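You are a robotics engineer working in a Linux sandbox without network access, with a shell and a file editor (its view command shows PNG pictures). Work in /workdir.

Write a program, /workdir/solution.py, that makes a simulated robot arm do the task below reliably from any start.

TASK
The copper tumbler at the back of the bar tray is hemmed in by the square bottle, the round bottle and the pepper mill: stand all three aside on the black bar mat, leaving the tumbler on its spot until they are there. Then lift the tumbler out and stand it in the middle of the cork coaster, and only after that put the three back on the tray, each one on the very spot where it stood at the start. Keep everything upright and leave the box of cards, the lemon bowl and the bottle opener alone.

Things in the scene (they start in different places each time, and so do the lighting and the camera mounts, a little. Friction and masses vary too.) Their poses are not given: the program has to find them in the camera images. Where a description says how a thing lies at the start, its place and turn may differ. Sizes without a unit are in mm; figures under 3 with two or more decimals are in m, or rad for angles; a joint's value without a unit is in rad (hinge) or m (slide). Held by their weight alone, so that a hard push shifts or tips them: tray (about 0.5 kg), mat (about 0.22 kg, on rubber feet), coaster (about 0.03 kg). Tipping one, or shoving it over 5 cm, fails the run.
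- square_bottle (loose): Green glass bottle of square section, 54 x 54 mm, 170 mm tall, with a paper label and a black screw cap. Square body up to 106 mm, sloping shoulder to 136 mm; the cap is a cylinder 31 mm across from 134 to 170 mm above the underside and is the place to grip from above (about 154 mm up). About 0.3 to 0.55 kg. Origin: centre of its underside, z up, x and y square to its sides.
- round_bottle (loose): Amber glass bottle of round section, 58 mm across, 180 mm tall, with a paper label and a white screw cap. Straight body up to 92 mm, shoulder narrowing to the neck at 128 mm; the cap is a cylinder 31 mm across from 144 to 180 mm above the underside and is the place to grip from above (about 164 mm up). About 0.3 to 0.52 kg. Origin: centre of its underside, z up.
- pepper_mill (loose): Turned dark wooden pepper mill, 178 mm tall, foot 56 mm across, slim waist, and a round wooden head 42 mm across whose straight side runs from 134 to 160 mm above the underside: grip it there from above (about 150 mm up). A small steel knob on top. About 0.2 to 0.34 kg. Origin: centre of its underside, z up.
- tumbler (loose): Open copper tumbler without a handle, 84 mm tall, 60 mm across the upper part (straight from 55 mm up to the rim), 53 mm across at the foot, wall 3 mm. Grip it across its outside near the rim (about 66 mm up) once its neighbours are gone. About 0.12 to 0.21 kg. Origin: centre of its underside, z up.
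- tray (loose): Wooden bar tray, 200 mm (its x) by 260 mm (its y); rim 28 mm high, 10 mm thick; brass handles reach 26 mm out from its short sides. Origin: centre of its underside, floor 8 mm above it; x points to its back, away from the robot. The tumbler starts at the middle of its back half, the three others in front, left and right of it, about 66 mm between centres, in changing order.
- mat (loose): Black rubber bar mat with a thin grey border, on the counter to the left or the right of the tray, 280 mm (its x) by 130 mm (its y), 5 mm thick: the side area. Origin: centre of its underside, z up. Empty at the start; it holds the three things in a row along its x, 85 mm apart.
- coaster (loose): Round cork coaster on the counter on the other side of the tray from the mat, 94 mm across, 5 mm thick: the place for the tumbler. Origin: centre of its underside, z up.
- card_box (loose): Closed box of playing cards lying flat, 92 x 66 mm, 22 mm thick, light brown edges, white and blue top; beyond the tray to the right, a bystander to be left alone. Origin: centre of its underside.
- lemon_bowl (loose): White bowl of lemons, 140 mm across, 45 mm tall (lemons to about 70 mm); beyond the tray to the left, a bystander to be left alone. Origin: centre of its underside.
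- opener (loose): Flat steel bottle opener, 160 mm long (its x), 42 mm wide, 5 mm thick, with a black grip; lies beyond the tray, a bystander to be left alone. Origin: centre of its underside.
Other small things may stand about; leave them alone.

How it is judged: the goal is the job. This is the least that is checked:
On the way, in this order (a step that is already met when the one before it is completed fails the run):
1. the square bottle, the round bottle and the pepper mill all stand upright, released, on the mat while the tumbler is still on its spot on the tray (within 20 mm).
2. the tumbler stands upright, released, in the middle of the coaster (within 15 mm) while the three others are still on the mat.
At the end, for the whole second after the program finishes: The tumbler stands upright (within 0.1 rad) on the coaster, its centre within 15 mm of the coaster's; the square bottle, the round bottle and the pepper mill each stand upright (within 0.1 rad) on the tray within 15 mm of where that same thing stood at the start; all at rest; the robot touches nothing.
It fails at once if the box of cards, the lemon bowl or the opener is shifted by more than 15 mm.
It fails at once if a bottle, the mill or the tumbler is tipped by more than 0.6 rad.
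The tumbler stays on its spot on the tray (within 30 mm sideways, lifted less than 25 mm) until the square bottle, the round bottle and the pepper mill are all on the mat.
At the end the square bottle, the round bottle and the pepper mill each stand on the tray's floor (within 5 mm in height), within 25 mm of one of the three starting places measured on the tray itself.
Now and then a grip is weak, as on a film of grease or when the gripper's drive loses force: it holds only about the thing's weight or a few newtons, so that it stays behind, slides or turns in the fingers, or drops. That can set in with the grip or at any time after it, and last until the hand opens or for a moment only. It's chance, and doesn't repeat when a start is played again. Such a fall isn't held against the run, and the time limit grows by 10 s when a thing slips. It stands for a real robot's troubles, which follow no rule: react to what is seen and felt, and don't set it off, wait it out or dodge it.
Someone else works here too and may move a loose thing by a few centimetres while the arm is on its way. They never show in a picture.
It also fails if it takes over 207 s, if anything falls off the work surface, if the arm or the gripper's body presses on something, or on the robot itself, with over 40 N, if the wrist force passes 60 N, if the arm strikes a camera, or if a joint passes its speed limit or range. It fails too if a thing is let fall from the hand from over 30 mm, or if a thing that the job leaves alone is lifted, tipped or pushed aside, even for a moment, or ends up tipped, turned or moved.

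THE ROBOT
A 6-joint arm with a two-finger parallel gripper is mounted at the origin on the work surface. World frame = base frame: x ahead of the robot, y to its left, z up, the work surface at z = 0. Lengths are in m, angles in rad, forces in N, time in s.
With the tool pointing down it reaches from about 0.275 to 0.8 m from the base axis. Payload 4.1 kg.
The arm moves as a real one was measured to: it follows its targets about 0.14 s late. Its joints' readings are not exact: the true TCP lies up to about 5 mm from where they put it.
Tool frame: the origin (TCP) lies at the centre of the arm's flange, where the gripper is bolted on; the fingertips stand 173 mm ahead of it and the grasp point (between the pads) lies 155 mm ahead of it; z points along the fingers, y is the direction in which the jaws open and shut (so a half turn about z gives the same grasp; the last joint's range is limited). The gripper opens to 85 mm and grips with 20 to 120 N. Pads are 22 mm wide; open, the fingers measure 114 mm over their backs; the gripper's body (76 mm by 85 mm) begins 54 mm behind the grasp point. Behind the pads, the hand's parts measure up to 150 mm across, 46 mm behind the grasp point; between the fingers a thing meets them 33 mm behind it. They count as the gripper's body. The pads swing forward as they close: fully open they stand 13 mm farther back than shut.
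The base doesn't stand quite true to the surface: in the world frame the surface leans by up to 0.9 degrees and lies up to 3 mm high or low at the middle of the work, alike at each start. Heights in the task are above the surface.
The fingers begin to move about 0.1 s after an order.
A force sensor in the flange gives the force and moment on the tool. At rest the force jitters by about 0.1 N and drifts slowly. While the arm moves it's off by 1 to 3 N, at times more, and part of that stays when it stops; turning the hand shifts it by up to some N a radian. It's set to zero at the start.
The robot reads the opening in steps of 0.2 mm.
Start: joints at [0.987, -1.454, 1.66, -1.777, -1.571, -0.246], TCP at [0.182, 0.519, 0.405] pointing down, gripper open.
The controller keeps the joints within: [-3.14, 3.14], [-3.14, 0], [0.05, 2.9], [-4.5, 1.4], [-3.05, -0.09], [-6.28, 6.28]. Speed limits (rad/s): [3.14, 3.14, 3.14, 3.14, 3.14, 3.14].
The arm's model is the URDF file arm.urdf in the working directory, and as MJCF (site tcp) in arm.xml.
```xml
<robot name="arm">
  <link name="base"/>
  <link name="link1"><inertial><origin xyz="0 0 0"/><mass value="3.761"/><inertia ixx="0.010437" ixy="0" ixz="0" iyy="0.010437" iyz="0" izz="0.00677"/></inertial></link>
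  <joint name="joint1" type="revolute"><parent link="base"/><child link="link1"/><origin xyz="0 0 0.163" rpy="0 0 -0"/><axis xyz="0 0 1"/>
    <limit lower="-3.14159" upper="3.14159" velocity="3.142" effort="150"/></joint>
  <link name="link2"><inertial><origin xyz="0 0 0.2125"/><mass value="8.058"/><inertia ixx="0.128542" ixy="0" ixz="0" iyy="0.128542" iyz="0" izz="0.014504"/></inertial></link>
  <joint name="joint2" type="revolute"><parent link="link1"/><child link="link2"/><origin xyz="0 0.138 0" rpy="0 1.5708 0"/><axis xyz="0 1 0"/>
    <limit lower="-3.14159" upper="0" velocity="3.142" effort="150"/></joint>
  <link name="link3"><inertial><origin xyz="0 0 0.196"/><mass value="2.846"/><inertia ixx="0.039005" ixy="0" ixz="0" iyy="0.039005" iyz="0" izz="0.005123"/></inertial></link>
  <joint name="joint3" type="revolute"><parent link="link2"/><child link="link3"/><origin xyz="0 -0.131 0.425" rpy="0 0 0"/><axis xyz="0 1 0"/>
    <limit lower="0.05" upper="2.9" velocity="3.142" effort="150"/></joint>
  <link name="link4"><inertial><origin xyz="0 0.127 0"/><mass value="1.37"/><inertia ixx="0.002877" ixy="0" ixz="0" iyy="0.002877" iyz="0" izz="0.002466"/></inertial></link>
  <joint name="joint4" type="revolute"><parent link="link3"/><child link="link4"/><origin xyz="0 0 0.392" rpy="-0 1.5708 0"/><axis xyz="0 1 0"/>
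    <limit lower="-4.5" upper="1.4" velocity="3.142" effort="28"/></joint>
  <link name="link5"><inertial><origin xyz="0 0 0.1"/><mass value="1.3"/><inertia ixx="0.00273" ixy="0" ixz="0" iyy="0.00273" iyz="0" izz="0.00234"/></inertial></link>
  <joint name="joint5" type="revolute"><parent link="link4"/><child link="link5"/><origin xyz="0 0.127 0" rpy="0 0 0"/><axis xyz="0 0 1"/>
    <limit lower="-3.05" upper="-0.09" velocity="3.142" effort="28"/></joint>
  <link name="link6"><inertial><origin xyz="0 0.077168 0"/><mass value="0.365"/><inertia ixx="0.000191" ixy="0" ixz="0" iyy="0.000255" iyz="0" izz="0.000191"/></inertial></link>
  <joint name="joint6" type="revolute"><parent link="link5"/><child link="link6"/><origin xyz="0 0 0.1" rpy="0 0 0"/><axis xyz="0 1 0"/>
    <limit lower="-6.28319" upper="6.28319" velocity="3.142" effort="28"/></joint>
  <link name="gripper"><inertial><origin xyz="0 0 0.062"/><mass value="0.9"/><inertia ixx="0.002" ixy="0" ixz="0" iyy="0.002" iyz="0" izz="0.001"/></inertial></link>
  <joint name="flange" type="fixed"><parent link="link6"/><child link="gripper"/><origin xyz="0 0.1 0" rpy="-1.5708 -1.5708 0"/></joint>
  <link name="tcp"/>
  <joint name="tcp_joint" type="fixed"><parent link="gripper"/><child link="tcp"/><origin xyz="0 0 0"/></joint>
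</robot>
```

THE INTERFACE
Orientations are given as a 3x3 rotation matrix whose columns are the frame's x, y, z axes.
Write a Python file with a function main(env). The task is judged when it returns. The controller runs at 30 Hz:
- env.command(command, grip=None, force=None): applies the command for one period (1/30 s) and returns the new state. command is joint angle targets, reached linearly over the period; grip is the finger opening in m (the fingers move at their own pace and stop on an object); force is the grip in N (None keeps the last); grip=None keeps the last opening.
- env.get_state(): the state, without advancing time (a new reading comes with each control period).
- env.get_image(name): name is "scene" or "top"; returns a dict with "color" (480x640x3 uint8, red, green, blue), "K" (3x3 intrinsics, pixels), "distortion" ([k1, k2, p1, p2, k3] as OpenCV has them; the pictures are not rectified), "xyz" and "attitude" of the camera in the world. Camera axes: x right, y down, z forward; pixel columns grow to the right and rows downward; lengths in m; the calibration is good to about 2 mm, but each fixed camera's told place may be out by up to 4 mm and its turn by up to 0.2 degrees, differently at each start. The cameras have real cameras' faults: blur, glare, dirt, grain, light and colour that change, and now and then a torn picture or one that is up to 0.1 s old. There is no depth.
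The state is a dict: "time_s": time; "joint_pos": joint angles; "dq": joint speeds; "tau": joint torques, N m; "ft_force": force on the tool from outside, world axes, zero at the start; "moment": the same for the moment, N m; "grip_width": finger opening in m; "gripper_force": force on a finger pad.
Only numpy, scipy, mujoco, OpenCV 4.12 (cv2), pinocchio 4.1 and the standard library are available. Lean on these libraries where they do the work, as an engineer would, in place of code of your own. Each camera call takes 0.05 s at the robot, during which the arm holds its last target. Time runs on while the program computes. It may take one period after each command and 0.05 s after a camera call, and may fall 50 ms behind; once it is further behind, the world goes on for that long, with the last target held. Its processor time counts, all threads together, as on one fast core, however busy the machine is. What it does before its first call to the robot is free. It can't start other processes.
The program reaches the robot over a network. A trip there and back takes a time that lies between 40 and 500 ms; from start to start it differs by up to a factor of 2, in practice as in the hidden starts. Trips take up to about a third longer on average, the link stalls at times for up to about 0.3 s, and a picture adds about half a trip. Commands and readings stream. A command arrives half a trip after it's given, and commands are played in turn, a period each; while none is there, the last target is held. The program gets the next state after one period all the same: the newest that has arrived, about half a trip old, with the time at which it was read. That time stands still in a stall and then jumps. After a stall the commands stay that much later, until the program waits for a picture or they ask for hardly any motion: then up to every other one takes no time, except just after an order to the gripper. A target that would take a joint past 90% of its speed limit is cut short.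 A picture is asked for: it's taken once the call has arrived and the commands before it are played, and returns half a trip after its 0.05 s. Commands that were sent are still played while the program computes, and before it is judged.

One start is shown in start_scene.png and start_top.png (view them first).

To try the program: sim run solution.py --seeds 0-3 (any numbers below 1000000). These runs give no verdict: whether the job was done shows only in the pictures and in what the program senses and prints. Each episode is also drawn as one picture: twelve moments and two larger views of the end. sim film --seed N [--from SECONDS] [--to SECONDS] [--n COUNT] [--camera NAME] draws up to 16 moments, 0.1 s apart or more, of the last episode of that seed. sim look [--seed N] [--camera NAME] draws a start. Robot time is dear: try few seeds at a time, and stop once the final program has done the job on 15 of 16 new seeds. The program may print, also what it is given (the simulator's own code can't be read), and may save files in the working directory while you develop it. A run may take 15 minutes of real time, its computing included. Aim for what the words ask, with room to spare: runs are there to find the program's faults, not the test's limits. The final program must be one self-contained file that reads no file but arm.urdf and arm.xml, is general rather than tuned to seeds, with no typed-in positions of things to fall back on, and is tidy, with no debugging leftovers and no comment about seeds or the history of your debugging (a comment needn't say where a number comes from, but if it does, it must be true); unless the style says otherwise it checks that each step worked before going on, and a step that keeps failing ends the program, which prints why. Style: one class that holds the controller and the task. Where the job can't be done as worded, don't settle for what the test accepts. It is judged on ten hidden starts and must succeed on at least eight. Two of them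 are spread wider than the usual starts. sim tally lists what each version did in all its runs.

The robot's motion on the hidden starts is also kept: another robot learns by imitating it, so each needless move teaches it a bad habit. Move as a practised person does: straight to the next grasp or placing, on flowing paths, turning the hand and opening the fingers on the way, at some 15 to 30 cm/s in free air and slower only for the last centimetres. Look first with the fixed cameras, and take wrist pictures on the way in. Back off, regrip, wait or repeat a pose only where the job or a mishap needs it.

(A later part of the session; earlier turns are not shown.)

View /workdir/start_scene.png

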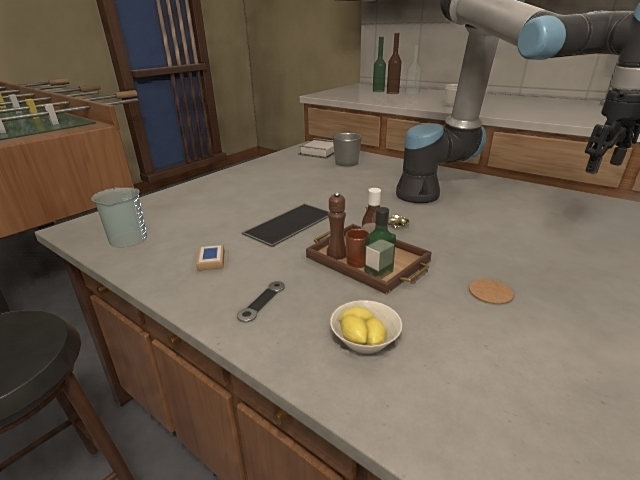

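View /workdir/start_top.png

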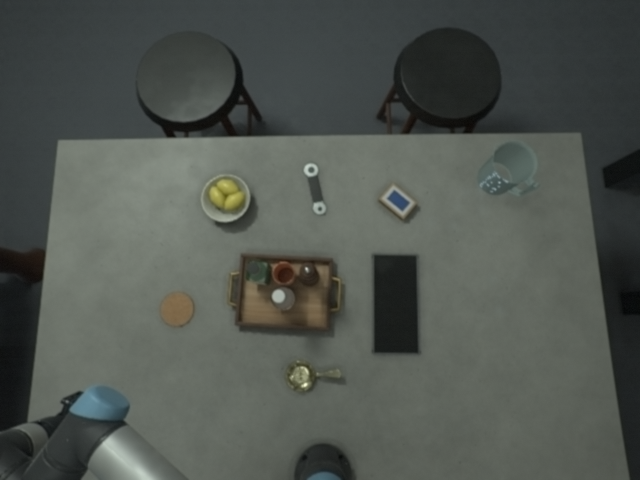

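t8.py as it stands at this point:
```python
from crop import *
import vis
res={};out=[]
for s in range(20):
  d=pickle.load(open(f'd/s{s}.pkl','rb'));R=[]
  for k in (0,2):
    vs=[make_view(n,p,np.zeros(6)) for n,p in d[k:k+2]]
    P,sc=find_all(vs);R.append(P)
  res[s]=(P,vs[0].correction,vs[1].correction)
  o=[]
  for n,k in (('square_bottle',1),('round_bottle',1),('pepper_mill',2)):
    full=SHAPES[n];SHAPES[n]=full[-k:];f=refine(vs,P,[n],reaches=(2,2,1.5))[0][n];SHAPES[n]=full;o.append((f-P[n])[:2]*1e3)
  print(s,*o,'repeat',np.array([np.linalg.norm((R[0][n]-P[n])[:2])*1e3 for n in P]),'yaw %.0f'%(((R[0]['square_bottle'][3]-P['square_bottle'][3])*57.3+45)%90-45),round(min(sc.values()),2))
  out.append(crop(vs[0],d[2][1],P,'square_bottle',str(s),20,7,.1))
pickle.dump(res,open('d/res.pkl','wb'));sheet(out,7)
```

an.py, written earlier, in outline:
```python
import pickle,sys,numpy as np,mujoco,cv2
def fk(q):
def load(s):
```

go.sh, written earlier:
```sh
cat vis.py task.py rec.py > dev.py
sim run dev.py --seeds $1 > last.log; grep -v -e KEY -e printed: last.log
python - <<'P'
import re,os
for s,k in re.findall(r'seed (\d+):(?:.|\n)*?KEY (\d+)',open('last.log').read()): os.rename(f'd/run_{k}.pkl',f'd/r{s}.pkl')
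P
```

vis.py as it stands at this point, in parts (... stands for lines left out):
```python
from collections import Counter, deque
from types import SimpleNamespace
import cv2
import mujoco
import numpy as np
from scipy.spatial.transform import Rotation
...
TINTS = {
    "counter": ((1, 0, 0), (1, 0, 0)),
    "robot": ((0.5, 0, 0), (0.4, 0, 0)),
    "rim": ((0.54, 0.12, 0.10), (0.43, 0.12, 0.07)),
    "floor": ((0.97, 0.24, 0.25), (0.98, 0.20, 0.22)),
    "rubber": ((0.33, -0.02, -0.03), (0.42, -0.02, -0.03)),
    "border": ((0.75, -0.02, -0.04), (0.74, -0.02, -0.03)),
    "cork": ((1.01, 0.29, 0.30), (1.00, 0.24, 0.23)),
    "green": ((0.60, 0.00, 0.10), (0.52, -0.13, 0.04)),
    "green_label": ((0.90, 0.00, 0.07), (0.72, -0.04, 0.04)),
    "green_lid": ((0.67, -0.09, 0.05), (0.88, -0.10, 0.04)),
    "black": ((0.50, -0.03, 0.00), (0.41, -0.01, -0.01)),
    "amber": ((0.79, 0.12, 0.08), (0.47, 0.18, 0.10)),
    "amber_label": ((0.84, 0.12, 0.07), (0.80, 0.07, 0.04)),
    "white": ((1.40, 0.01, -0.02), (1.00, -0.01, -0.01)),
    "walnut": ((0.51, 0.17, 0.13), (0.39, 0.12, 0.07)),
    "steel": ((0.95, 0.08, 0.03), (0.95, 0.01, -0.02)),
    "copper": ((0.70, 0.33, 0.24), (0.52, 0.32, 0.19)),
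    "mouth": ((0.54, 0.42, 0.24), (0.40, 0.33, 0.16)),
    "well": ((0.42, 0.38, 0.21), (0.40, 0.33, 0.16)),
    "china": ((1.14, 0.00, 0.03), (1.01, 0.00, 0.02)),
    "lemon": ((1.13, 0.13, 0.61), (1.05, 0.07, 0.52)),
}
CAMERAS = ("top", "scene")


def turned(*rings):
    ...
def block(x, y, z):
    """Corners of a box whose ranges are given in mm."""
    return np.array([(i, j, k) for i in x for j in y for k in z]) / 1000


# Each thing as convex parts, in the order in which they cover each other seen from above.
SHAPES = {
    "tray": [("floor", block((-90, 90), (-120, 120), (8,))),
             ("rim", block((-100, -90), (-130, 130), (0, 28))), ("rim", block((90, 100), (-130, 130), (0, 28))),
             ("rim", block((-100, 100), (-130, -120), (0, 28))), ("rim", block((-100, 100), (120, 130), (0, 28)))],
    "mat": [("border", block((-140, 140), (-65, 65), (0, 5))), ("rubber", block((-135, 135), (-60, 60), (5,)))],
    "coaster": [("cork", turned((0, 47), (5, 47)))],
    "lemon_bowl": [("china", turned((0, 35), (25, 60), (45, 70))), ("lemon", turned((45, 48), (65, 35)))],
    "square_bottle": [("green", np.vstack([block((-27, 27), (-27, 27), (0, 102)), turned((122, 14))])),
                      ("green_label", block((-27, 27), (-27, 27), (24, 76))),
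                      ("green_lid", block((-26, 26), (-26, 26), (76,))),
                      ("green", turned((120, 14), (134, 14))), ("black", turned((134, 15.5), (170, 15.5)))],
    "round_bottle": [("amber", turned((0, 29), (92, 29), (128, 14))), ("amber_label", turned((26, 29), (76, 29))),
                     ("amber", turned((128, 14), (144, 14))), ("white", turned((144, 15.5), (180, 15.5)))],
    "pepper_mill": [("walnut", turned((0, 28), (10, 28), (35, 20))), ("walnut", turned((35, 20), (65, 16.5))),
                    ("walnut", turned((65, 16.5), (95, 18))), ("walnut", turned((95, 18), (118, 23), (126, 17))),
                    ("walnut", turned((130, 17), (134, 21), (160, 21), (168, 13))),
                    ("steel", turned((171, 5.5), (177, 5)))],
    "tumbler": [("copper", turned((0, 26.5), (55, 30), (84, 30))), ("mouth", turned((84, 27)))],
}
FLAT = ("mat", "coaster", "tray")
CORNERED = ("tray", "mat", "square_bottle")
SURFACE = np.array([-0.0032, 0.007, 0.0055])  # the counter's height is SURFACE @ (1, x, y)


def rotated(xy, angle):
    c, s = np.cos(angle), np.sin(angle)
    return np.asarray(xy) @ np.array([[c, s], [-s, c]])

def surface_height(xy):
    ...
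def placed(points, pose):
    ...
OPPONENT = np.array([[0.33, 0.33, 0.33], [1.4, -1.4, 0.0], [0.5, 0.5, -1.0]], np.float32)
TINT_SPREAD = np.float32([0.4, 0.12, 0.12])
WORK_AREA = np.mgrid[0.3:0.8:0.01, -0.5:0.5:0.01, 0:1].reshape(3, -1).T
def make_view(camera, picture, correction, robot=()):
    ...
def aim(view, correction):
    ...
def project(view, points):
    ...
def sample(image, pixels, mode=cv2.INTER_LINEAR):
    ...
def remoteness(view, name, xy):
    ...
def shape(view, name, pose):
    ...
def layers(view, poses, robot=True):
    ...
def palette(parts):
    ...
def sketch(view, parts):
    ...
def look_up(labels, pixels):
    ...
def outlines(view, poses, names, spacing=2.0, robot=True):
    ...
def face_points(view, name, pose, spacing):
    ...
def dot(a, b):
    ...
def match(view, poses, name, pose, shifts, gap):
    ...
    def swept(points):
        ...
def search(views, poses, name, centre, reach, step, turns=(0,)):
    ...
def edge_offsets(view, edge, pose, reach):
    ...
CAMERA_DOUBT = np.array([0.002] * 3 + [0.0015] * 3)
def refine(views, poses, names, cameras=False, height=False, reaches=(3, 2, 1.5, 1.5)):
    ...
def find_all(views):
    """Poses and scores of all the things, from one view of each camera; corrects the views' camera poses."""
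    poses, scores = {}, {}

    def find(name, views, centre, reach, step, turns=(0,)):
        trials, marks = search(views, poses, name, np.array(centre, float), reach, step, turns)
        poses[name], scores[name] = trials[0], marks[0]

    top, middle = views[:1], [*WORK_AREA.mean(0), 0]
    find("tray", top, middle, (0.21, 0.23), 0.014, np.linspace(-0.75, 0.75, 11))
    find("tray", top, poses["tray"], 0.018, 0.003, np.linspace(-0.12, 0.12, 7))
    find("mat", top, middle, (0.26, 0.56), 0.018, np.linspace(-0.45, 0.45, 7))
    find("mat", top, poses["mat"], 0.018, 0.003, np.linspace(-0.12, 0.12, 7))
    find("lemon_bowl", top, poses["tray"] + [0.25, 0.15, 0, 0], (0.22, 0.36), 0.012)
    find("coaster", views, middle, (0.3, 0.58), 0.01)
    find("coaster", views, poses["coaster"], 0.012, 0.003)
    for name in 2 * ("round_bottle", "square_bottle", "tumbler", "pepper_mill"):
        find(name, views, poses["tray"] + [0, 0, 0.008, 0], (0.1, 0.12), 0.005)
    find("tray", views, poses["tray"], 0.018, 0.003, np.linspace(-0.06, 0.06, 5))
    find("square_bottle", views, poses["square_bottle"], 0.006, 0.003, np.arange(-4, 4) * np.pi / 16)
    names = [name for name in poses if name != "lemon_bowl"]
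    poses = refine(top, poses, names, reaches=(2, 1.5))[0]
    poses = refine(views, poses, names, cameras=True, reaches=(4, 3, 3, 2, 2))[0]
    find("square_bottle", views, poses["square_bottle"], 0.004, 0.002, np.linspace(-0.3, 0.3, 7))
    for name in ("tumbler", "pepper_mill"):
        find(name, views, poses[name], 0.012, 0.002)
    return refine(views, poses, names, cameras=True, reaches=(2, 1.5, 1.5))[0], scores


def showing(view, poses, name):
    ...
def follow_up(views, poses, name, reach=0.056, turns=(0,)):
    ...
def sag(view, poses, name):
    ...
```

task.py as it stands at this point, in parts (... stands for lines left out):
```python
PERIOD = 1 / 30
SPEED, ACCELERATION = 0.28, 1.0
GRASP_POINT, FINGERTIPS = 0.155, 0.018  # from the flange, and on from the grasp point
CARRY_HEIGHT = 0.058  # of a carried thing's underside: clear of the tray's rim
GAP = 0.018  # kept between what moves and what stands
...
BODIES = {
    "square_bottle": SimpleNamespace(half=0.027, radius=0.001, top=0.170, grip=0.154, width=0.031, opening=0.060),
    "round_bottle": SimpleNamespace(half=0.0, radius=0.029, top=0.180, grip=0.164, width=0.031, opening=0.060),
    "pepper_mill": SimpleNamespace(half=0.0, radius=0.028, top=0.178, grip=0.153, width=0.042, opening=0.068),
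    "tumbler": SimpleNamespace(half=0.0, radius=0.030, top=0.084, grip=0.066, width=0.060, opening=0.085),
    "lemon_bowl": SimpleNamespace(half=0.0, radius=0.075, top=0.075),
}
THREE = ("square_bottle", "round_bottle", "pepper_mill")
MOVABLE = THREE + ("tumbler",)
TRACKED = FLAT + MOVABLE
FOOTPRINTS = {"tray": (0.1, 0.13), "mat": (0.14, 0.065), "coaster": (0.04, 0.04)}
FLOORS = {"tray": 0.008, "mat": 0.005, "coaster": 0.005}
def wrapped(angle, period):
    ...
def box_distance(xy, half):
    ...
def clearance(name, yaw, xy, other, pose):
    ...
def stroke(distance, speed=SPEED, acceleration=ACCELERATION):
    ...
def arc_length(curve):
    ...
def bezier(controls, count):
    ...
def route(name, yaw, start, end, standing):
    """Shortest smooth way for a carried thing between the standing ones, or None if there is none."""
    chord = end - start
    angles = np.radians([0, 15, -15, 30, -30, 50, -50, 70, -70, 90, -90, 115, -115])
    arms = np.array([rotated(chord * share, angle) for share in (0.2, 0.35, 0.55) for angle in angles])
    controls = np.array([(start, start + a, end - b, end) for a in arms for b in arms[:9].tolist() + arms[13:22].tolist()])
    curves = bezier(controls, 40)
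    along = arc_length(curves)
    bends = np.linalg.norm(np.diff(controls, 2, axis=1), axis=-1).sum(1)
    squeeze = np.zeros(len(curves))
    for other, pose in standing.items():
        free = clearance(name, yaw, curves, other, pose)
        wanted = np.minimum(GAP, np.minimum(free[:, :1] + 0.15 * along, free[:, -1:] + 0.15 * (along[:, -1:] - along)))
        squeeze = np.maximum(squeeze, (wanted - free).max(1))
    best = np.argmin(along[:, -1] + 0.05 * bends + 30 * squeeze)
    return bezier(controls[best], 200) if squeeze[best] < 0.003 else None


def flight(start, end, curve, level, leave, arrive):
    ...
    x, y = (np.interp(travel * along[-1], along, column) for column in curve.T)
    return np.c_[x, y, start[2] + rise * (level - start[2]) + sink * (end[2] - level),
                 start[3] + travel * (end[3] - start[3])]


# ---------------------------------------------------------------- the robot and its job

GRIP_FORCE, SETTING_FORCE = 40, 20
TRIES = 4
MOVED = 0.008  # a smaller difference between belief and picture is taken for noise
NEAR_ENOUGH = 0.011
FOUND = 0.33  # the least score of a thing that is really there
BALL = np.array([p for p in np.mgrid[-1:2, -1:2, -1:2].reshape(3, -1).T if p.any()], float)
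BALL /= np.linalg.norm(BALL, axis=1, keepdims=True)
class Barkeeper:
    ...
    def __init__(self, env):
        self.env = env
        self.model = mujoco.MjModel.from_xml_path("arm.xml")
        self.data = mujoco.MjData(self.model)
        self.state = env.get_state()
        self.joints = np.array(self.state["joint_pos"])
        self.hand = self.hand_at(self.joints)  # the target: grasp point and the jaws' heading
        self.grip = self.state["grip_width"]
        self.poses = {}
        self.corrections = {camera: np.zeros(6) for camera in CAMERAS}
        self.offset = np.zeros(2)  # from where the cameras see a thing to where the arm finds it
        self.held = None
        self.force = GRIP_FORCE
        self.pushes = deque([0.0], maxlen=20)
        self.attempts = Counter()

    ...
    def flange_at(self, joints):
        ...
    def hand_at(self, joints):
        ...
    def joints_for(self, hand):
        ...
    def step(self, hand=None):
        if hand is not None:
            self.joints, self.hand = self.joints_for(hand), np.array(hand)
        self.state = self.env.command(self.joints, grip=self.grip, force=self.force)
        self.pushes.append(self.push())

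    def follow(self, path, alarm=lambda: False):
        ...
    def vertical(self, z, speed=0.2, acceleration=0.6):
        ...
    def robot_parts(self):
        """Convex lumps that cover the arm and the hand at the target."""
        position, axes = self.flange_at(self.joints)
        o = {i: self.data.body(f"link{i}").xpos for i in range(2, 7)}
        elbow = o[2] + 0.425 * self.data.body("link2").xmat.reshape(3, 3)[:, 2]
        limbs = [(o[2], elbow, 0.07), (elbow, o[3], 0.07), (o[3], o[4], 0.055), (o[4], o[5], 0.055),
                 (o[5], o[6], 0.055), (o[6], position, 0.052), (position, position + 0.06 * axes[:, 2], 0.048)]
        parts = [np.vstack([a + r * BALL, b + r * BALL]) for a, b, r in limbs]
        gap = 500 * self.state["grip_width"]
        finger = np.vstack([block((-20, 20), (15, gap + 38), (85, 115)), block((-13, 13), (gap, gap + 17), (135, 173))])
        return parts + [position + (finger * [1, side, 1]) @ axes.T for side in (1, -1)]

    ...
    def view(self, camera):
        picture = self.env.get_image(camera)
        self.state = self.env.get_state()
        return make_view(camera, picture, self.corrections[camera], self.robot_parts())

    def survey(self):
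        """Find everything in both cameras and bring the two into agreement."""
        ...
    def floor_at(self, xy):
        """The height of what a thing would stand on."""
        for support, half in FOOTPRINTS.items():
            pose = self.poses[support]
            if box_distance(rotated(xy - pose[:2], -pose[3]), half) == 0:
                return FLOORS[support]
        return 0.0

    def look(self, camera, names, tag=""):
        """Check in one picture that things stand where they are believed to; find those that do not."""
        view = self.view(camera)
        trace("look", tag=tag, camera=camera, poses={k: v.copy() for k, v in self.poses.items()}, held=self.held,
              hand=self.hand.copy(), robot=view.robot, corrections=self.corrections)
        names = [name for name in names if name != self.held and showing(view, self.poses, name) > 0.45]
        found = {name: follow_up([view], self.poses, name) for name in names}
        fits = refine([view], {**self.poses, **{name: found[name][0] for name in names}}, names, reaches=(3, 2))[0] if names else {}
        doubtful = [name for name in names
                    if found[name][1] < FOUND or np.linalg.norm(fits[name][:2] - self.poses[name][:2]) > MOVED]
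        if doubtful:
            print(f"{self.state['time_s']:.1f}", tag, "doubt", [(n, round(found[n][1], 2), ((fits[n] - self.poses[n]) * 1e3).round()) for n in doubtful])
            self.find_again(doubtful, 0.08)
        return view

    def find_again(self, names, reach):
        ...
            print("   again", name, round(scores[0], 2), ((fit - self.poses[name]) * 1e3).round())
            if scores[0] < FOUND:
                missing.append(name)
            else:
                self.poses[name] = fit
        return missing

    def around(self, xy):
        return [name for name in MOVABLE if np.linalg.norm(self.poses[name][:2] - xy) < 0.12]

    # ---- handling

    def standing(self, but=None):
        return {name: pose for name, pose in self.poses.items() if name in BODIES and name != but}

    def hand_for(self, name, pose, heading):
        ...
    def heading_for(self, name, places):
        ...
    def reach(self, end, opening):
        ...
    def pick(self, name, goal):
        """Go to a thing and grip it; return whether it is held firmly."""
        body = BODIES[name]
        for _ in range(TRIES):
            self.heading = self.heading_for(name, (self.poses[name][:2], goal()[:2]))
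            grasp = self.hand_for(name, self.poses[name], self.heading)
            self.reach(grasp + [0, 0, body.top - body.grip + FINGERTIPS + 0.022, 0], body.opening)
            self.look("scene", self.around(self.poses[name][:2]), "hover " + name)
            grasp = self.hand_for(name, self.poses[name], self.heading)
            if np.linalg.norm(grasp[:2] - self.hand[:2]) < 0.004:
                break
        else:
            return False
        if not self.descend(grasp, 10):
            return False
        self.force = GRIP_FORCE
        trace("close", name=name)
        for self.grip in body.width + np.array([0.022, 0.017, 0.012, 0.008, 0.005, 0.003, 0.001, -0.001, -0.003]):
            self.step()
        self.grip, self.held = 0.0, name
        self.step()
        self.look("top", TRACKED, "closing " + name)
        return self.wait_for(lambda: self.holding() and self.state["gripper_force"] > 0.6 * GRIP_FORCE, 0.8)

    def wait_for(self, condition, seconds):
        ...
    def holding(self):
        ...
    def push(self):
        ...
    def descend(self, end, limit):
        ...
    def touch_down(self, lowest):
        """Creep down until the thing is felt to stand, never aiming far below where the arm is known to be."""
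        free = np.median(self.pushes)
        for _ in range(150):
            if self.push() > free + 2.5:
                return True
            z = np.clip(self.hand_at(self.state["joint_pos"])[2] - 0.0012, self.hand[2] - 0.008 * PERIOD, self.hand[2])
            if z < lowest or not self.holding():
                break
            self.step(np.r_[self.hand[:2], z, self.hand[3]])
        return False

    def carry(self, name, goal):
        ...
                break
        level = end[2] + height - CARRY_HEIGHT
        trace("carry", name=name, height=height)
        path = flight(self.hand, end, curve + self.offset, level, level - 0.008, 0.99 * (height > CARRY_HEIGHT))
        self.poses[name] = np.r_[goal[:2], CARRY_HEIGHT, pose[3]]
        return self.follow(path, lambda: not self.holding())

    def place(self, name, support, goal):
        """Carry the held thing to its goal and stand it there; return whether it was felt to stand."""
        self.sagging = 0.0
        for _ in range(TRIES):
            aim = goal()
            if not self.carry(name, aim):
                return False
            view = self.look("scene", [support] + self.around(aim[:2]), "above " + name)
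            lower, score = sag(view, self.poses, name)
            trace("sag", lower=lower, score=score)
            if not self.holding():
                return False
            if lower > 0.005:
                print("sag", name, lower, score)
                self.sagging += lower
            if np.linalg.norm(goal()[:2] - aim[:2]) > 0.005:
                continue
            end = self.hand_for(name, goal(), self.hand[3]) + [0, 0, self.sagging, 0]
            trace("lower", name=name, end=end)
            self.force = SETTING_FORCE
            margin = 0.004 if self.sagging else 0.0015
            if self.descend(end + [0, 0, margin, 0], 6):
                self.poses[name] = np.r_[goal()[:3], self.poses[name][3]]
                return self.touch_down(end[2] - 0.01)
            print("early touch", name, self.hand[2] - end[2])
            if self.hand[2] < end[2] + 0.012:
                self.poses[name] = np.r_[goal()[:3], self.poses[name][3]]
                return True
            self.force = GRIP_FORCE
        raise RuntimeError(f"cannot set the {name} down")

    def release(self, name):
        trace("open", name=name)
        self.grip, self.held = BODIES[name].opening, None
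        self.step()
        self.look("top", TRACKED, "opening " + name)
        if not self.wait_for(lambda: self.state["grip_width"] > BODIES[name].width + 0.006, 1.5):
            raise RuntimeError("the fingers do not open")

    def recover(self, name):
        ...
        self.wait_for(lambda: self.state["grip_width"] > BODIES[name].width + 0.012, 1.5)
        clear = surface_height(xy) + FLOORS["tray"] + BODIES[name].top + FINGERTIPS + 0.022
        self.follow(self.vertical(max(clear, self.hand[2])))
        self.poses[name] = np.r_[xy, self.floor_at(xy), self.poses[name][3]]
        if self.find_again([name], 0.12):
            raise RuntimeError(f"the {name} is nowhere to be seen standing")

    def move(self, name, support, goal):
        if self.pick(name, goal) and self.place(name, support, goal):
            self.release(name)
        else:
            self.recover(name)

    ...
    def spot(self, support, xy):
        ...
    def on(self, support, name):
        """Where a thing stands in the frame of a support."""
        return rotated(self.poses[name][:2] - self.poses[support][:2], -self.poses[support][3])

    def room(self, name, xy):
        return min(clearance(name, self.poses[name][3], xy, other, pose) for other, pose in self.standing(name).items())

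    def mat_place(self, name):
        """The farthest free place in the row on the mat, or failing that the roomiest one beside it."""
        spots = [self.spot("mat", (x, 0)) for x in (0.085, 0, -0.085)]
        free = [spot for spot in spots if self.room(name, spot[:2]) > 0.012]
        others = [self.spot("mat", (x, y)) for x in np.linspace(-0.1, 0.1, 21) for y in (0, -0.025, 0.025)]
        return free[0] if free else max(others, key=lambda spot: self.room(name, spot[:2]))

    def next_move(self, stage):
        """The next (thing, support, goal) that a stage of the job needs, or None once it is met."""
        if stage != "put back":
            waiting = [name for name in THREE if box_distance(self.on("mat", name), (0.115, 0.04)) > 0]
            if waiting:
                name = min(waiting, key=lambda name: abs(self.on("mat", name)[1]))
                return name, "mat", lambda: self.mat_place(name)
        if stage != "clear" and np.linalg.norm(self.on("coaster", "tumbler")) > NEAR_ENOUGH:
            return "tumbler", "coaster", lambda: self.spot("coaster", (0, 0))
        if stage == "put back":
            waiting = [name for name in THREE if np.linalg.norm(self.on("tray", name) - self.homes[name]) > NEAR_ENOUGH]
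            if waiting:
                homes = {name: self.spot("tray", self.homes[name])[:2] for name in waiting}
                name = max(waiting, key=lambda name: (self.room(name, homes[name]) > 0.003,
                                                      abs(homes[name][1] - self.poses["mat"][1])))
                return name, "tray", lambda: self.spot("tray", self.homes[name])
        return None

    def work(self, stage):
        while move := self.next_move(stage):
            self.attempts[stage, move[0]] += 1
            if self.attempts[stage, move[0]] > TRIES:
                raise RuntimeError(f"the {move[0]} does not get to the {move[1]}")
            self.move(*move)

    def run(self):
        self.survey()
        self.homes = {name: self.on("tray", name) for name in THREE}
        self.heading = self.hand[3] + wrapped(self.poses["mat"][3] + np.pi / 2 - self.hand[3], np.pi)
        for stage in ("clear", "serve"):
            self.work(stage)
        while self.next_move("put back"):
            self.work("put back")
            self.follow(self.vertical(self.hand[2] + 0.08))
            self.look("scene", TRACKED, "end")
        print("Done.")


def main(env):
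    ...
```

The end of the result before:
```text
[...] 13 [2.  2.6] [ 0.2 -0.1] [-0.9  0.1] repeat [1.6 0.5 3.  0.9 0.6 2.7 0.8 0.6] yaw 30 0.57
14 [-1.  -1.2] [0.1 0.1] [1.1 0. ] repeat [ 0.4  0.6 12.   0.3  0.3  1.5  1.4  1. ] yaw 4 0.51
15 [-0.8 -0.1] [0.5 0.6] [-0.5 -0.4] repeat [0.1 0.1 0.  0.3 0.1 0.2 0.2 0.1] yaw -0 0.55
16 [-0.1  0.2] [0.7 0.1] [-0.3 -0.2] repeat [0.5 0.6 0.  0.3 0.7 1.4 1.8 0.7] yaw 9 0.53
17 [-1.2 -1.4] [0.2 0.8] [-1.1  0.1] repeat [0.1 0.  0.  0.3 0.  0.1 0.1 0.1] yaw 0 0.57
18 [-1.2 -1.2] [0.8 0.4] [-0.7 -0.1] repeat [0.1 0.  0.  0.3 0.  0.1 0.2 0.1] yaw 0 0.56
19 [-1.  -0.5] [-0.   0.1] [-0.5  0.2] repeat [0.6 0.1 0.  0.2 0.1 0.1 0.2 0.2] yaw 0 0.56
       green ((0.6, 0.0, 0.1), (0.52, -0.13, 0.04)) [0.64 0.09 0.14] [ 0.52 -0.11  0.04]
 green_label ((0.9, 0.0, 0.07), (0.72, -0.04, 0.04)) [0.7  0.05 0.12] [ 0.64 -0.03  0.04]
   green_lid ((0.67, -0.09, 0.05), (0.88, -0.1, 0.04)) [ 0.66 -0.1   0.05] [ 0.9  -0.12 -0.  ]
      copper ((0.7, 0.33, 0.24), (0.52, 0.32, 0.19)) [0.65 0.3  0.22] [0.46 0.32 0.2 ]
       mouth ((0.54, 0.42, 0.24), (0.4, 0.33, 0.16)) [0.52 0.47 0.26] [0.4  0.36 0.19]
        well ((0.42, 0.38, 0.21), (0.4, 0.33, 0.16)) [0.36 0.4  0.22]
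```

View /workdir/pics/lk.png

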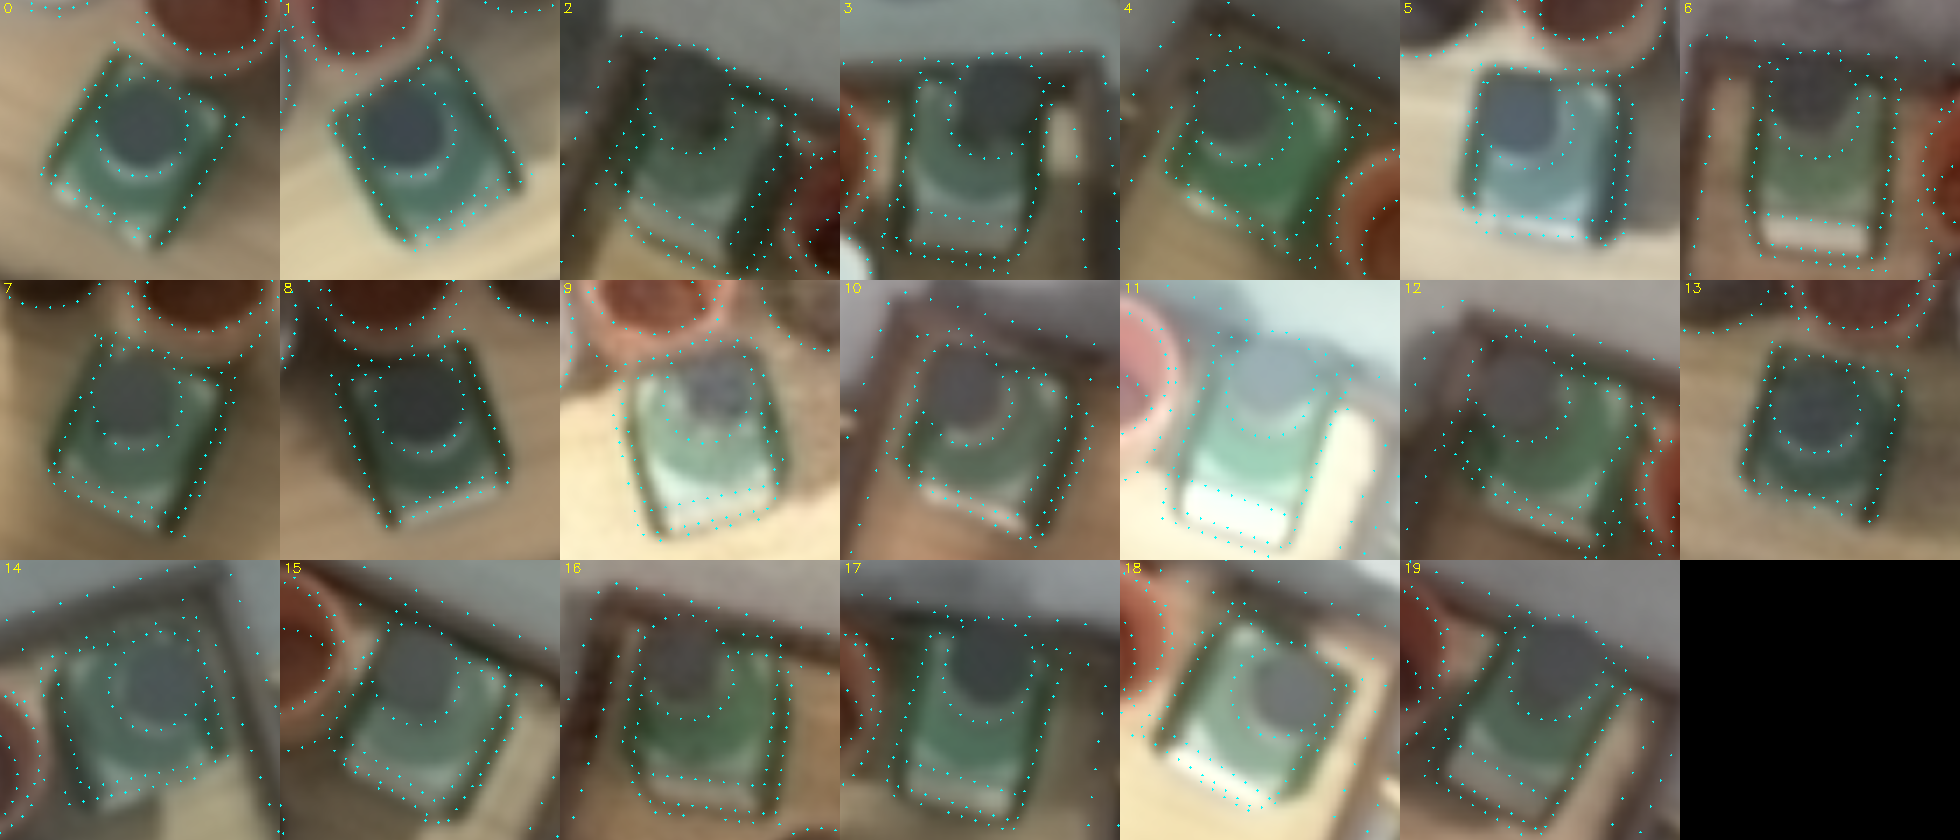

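```bash
cd /workdir; python - <<'E'
s=open('vis.py').read()
s=s.replace('block((-27, 27), (-27, 27), (24, 76))','block((-27, 27), (-22, 22), (24, 76))').replace('block((-26, 26), (-26, 26), (76,))','block((-26, 26), (-21, 21), (76,))')
s=s.replace("np.arange(-4, 4) * np.pi / 16","np.arange(-8, 8) * np.pi / 16")
s=s.replace("[-0.0032, 0.007, 0.0055]","[-0.006, 0.0123, 0.0048]")
s=s.replace('"green": ((0.60, 0.00, 0.10)','"green": ((0.55, -0.02, 0.09)').replace("(0.72, -0.04, 0.04)","(0.70, -0.03, 0.04)")
s=s.replace("((0.70, 0.33, 0.24), (0.52, 0.32, 0.19))","((0.67, 0.31, 0.23), (0.50, 0.32, 0.20))").replace("((0.54, 0.42, 0.24), (0.40, 0.33, 0.16))","((0.52, 0.45, 0.25), (0.40, 0.35, 0.18))").replace("((0.42, 0.38, 0.21), (0.40, 0.33, 0.16))","((0.38, 0.40, 0.22), (0.40, 0.35, 0.18))")
open('vis.py','w').write(s)
E
python t8.py; python - <<'E'
from an import *
G={};exec(open('vis.py').read()+open('task.py').read(),G)
L=load(2)
e=[e for e in L['ev'] if e.get('tag')=='closing square_bottle'][0];e2=[e for e in L['ev'] if e.get('tag')=='above square_bottle'][0]
P=e['poses'];print({k:v*1e3 for k,v in P.items()},e2['poses']['square_bottle']*1e3)
for ks in (['tumbler'],['pepper_mill'],['round_bottle'],['lemon_bowl'],['pepper_mill','tumbler']):
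    print(ks,G['route']('square_bottle',P['square_bottle'][3],P['square_bottle'][:2],e2['poses']['square_bottle'][:2],{k:P[k] for k in ks}) is not None)
E
```

```text
0 [0.7 0.7] [1.2 0.8] [-0.3  0.2] repeat [0.4 0.4 0.  0.3 0.7 0.4 1.6 0.4] yaw 0 0.51
1 [2.4 1. ] [0.3 0.4] [-0.4  0.1] repeat [0.  0.  0.  0.3 0.1 0.2 0.  0. ] yaw -0 0.57
2 [-0.4  0.5] [0. 0.] [-0.6  0.3] repeat [0.2 0.1 0.  0.2 0.1 0.1 0.8 0.4] yaw 0 0.57
3 [0.3 0. ] [0.3 0.1] [-0.6  0. ] repeat [0.1 0.2 0.  0.4 0.1 0.8 0.4 0.1] yaw 0 0.44
4 [-0.   1.1] [-0.2 -0.1] [-0.4 -0.3] repeat [0.3 0.1 0.  0.5 0.1 0.3 0.5 0.1] yaw -0 0.5
5 [0.6 0.8] [0.2 0.5] [-0.3  0.7] repeat [0.5 0.3 0.  0.4 0.6 0.3 1.6 0.9] yaw 0 0.59
6 [-0.2  0.3] [0.1 0.6] [-0.5 -0.3] repeat [0.3 0.3 0.  0.5 0.1 0.4 0.6 0.5] yaw 0 0.58
7 [1.7 2. ] [0.1 0.2] [1.1 0.7] repeat [0.4 0.3 0.  0.6 0.3 0.5 1.4 0.4] yaw -0 0.52
8 [1.5 0.9] [0.6 0.7] [-0.9 -0.4] repeat [0.2 0.1 0.  0.2 0.1 0.1 0.3 0.1] yaw -1 0.54
9 [ 0.2 -0.4] [1.  0.7] [-0.3  0.4] repeat [0.1 0.2 0.  0.5 0.1 1.3 0.4 0.1] yaw 17 0.54
10 [-2.2 -1. ] [-0.3 -0.1] [-0.3  0.1] repeat [0.1 0.1 0.  0.2 0.2 0.9 0.1 0.1] yaw -4 0.56
11 [-0.5 -1.1] [0.4 0.5] [-0.6 -0.5] repeat [0.8 0.2 0.  0.5 0.2 0.1 0.1 0.3] yaw 0 0.54
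12 [-1.9  0.3] [ 0.8 -0.1] [-0.7 -1. ] repeat [7.1 0.1 0.  0.4 0.  1.  0.3 0.1] yaw -7 0.5
13 [2.4 2.5] [ 0.4 -0.1] [-0.5  0.1] repeat [1.8 0.1 3.  0.6 0.2 0.2 0.4 0.2] yaw 1 0.58
14 [-0.8  0.4] [0.2 0.1] [0.7 0.1] repeat [0.4 0.5 0.  0.3 0.1 1.  1.2 0.3] yaw 5 0.5
15 [-0.6 -0. ] [0.6 0.5] [-0.  -0.4] repeat [0.1 0.  0.  0.5 0.  0.  0.1 0.1] yaw -0 0.54
16 [-0.3 -1. ] [0.8 0. ] [-0.3 -0.4] repeat [0.1 0.2 0.  0.2 0.1 0.1 0.4 0.1] yaw 0 0.54
17 [-0.9 -0.6] [0.4 0.6] [-0.8  0.1] repeat [0.1 0.1 0.  0.3 0.1 0.2 0.2 0. ] yaw -0 0.58
18 [-1.5 -1.1] [1.  0.3] [-0.5 -0.1] repeat [0.3 0.2 0.  0.3 0.2 1.  1.4 0.3] yaw -0 0.55
19 [0.1 0.3] [ 0.3 -0. ] [-0.2  0.3] repeat [0.7 0.1 0.  0.6 0.1 0.3 0.2 0.2] yaw 0 0.56
{'tray': array([ 634.2,   68.4,   -0. , -369.2]), 'mat': array([ 563.5, -233.1,   -0. , -113.3]), 'lemon_bowl': array([ 803.,  272.,    0., -380.]), 'coaster': array([573.4, 401.4,   0. ,  -0. ]), 'round_bottle': array([ 631.6, -233.4,    5. , -380. ]), 'square_bottle': array([ 701.9,  116.1,    8. , -518.3]), 'tumbler': array([ 674.5,   50.1,    8. , -380. ]), 'pepper_mill': array([ 479. , -223.5,    5. , -380. ])} [ 550.7 -256.8   58.  -518.3]
['tumbler'] True
['pepper_mill'] True
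['round_bottle'] True
['lemon_bowl'] True
['pepper_mill', 'tumbler'] True
```

```bash
cd /workdir; python - <<'E'
s=open('vis.py').read()
s=s.replace('''    for name in ("tumbler", "pepper_mill"):
''','''    for name in ("tray", "tumbler", "pepper_mill"):
''')
open('vis.py','w').write(s)
t=open('task.py').read()
def rep(a,b):
    global t
    assert a in t,a
    t=t.replace(a,b)
rep('''    controls = np.array([(start, start + a, end - b, end) for a in arms for b in arms[:9].tolist() + arms[13:22].tolist()])
''','''    controls = np.stack(np.broadcast_arrays(start, start + arms[:, None], end - arms, end), axis=2).reshape(-1, 4, 2)
''')
rep("GRIP_FORCE, SETTING_FORCE = 40, 20","GRIP_FORCE = 40\nLAG = 5  # periods by which the arm in a picture trails its target")
rep("        self.force = GRIP_FORCE\n        self.pushes","        self.trail = deque([self.joints], maxlen=LAG + 1)\n        self.pushes")
rep("force=self.force)\n","force=GRIP_FORCE)\n        self.trail.append(self.joints)\n")
rep("        self.force = GRIP_FORCE\n        trace","        trace")
rep('''hand at the target."""
        position, axes = self.flange_at(self.joints)''','''hand as a picture shows them."""
        position, axes = self.flange_at(self.trail[0])''')
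rep('''        self.state = self.env.get_state()
        return make_view(camera, picture, self.corrections[camera], self.robot_parts())''','''        self.state = self.env.get_state()
        view = make_view(camera, picture, self.corrections[camera], self.robot_parts())
        view.trailing = self.hand_at(self.trail[0])[:3] - self.hand[:3]
        self.trail.extend([self.joints] * LAG)
        return view''')
rep('def look(self, camera, names, tag=""):','def look(self, camera, tag=""):')
rep("for name in names if name != self.held and showing(view, self.poses, name) > 0.45]","for name in TRACKED if name != self.held and showing(view, self.poses, name) > 0.45]")
rep('''    def around(self, xy):
        return [name for name in MOVABLE if np.linalg.norm(self.poses[name][:2] - xy) < 0.12]

''','')
rep('self.look("scene", self.around(self.poses[name][:2]), ','self.look("scene", ')
rep('self.look("top", TRACKED, "closing','self.look("top", "closing')
rep('self.look("top", TRACKED, "opening','self.look("scene", "opening')
rep('self.look("scene", TRACKED, "end','self.look("scene", "end')
a=t.index("    def place(self");b=t.index("    def release")
t=t[:a]+'''    def place(self, name, goal):
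        """Carry the held thing to its goal and stand it there; return whether it was felt to stand."""
        self.sagging = 0.0
        for _ in range(TRIES):
            aim = goal()
            if not self.carry(name, aim):
                return False
            view = self.look("scene", "above " + name)
            lower, score = sag(view, {**self.poses, name: self.poses[name] + [*view.trailing, 0]}, name)
            trace("sag", lower=lower, score=score)
            if not self.holding():
                return False
            self.sagging += lower
            if lower > 0.002 or score < FOUND:
                print("sag", name, lower, score)
            if np.linalg.norm(goal()[:2] - aim[:2]) > 0.005:
                continue
            end = self.hand_for(name, goal(), self.hand[3])
            trace("lower", name=name, end=end)
            stop = end + [0, 0, max(0.0015, self.sagging + 0.003), 0]
            if self.descend(stop, 6):
                standing = self.touch_down(end[2] - 0.008)
            elif self.hand[2] < stop[2] + 0.01:
                standing = True
            else:
                print("early touch", name, self.hand[2] - end[2])
                continue
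            self.poses[name] = np.r_[goal()[:3], self.poses[name][3]]
            return standing
        raise RuntimeError(f"cannot set the {name} down")

'''+t[b:]
rep("for _ in range(150):","for _ in range(360):")
rep("def move(self, name, support, goal):","def move(self, name, goal):")
rep("self.place(name, support, goal)","self.place(name, goal)")
rep("self.move(*move)","self.move(move[0], move[2])")
a=t.index("    def mat_place");b=t.index("    def next_move")
t=t[:a]+'''    def mat_place(self, name):
        """The farthest free place in the row on the mat, or failing that the roomiest one."""
        others = np.array([self.poses[other][:2] for other in MOVABLE if other != name])
        spots = [self.spot("mat", (x, y)) for y in (0, -0.025, 0.025) for x in np.linspace(0.085, -0.1, 38)]
        spacing = [min(np.linalg.norm(others - spot[:2], axis=1).min(), 0.0845) for spot in spots]
        return spots[np.argmax(spacing)]

'''+t[b:]
open('task.py','w').write(t)
E
bash go.sh 8-15 | grep -v drawn
```

```text
seed 8: ran (67.34 s, 4.76 s of it while the program computed)
  peaks (forces smoothed over 0.04 s; joint_speed as a share of its limit): {'wrist_N': 13.64, 'joint_speed': 0.22}; upsets: ['mat was moved 16 mm at 9.4 s']
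    4.6 hover round_bottle doubt [('pepper_mill', np.float64(0.77), array([15., 13.,  0.,  0.]))]
       again pepper_mill 0.77 [-0. -0.  0.  0.]
    8.2 above round_bottle doubt [('pepper_mill', np.float64(0.77), array([15., 13.,  0.,  0.]))]
       again pepper_mill 0.78 [0. 0. 0. 0.]
    10.3 opening round_bottle doubt [('mat', np.float64(0.69), array([21.,  6.,  0.,  7.])), ('pepper_mill', np.float64(0.77), array([15., 13.,  0.,  0.]))]
       again mat 0.72 [11. 13.  0.  3.]
       again pepper_mill 0.78 [ 0. -0. -0.  0.]
    13.0 hover square_bottle doubt [('pepper_mill', np.float64(0.77), array([15., 13.,  0.,  0.]))]
       again pepper_mill 0.74 [0. 0. 0. 0.]
    16.9 above square_bottle doubt [('pepper_mill', np.float64(0.76), array([15., 13.,  0.,  0.]))]
       again pepper_mill 0.78 [-0. -0. -0.  0.]
    19.4 opening square_bottle doubt [('square_bottle', np.float64(0.62), array([  2.,  -8.,   0., -12.])), ('pepper_mill', np.float64(0.77), array([15., 13.,  0.,  0.]))]
       again square_bottle 0.64 [  1.  -9.  -0. -16.]
       again pepper_mill 0.78 [0. 0. 0. 0.]
    22.4 hover pepper_mill doubt [('pepper_mill', np.float64(0.77), array([15., 13.,  0.,  0.]))]
       again pepper_mill 0.78 [14. 12.  0.  0.]
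    29.4 opening pepper_mill doubt [('pepper_mill', np.float64(0.66), array([-16., -10.,  -0.,  -0.]))]
       again pepper_mill 0.7 [-15. -12.  -0.   0.]
    49.1 hover square_bottle doubt [('pepper_mill', np.float64(0.76), array([16., 13.,  0.,  0.]))]
       again pepper_mill 0.78 [ 1. -0. -0.  0.]
    53.1 above square_bottle doubt [('pepper_mill', np.float64(0.75), array([15., 13.,  0.,  0.]))]
       again pepper_mill 0.72 [0. 0. 0. 0.]
    55.2 opening square_bottle doubt [('pepper_mill', np.float64(0.75), array([15., 13.,  0.,  0.]))]
       again pepper_mill 0.74 [-1. -0. -0.  0.]
    57.9 hover round_bottle doubt [('pepper_mill', np.float64(0.76), array([15., 13.,  0.,  0.]))]
       again pepper_mill 0.78 [0. 0. 0. 0.]
    61.6 above round_bottle doubt [('pepper_mill', np.float64(0.76), array([15., 13.,  0.,  0.]))]
       again pepper_mill 0.78 [-0. -0. -0.  0.]
    63.6 opening round_bottle doubt [('pepper_mill', np.float64(0.76), array([15., 13.,  0.,  0.]))]
       again pepper_mill 0.77 [ 0.  0. -0.  0.]
    65.3 end doubt [('round_bottle', np.float64(0.65), array([-2., -8., -0.,  0.])), ('pepper_mill', np.float64(0.76), array([15., 13.,  0.,  0.]))]
       again round_bottle 0.65 [-2. -8. -0.  0.]
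       again pepper_mill 0.77 [-0. -0.  0.  0.]
    Done.
seed 9: ran (66.68 s, 2.97 s of it while the program computed)
  peaks (forces smoothed over 0.04 s; joint_speed as a share of its limit): {'wrist_N': 13.07, 'joint_speed': 0.24}; upsets: ['mat was moved 22 mm at 8.7 s']
    9.8 opening round_bottle doubt [('mat', np.float64(0.65), array([-18., -13.,   0.,  18.]))]
       again mat 0.65 [-18. -13.   0.  10.]
    31.6 closing tumbler doubt [('square_bottle', np.float64(0.41), array([  0.,   9.,  -0., -53.]))]
       again square_bottle 0.48 [  5.  -2.   0. 173.]
    41.9 closing pepper_mill doubt [('square_bottle', np.float64(0.45), array([-4., 10., -0., 69.]))]
       again square_bottle 0.44 [-1.  0.  0. 29.]
    Done.
seed 10: ran (68.9 s, 3.01 s of it while the program computed)
  peaks (forces smoothed over 0.04 s; joint_speed as a share of its limit): {'wrist_N': 17.38, 'joint_speed': 0.22}
    7.9 above square_bottle doubt [('mat', np.float64(0.7), array([13.,  1.,  0.,  5.]))]
       again mat 0.74 [ 1. -2.  0. 15.]
    61.2 closing square_bottle doubt [('tumbler', np.float64(0.34), array([  4., -12.,  -0.,   0.]))]
       again tumbler 0.53 [-0.  4.  0. -0.]
    Done.
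seed 11: ran (70.09 s, 3.73 s of it while the program computed)
  peaks (forces smoothed over 0.04 s; joint_speed as a share of its limit): {'wrist_N': 11.23, 'joint_speed': 0.21}
    25.9 above square_bottle doubt [('mat', np.float64(0.62), array([13., -1.,  0.,  2.]))]
       again mat 0.67 [ 2. -0.  0. -1.]
    28.6 opening square_bottle doubt [('mat', np.float64(0.62), array([11., -1.,  0.,  2.])), ('square_bottle', np.float64(0.57), array([  0., -10.,  -0., -14.]))]
       again mat 0.69 [-1.  0. -0. -1.]
       again square_bottle 0.59 [  -2.   -9.   -0. -466.]
    33.7 closing tumbler doubt [('square_bottle', np.float64(0.31), array([ 1.,  1.,  0., 78.]))]
       again square_bottle 0.44 [  2.   0.   0. 440.]
    42.3 hover square_bottle doubt [('mat', np.float64(0.62), array([12., -1.,  0.,  3.]))]
       again mat 0.67 [-0.  0. -0. -0.]
    66.6 opening round_bottle doubt [('round_bottle', np.float64(0.66), array([-3., -8., -0., -0.]))]
       again round_bottle 0.65 [-2. -8. -0. -0.]
    Done.
seed 12: ran (65.11 s, 2.88 s of it while the program computed)
  peaks (forces smoothed over 0.04 s; joint_speed as a share of its limit): {'wrist_N': 14.53, 'joint_speed': 0.23}
    28.9 hover tumbler doubt [('mat', np.float64(0.64), array([  5.,   7.,   0., -24.]))]
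       again mat 0.73 [ 0.  0. -0. -1.]
    Done.
seed 13: ran (68.33 s, 3.28 s of it while the program computed)
  peaks (forces smoothed over 0.04 s; joint_speed as a share of its limit): {'wrist_N': 17.56, 'joint_speed': 0.25}; upsets: ['mat was moved 32 mm at 7.3 s']
    8.1 above round_bottle doubt [('mat', np.float64(0.82), array([-10., -26.,   0.,  -7.]))]
       again mat 0.82 [-15. -27.  -0.   1.]
    33.5 closing tumbler doubt [('square_bottle', np.float64(0.31), array([ -3.,   1.,  -0., -28.]))]
       again square_bottle 0.49 [  -4.    2.   -0. -146.]
    Done.
seed 14: ran (65.71 s, 3.17 s of it while the program computed)
  peaks (forces smoothed over 0.04 s; joint_speed as a share of its limit): {'wrist_N': 17.75, 'joint_speed': 0.3}
    Done.
seed 15: ran (64.13 s, 3.22 s of it while the program computed)
  peaks (forces smoothed over 0.04 s; joint_speed as a share of its limit): {'wrist_N': 18.14, 'joint_speed': 0.23}
    49.0 closing pepper_mill doubt [('square_bottle', np.float64(0.56), array([ 8., -5.,  0., 60.]))]
       again square_bottle 0.61 [ -0.  -3.   0. -23.]
    Done.
8 run
```

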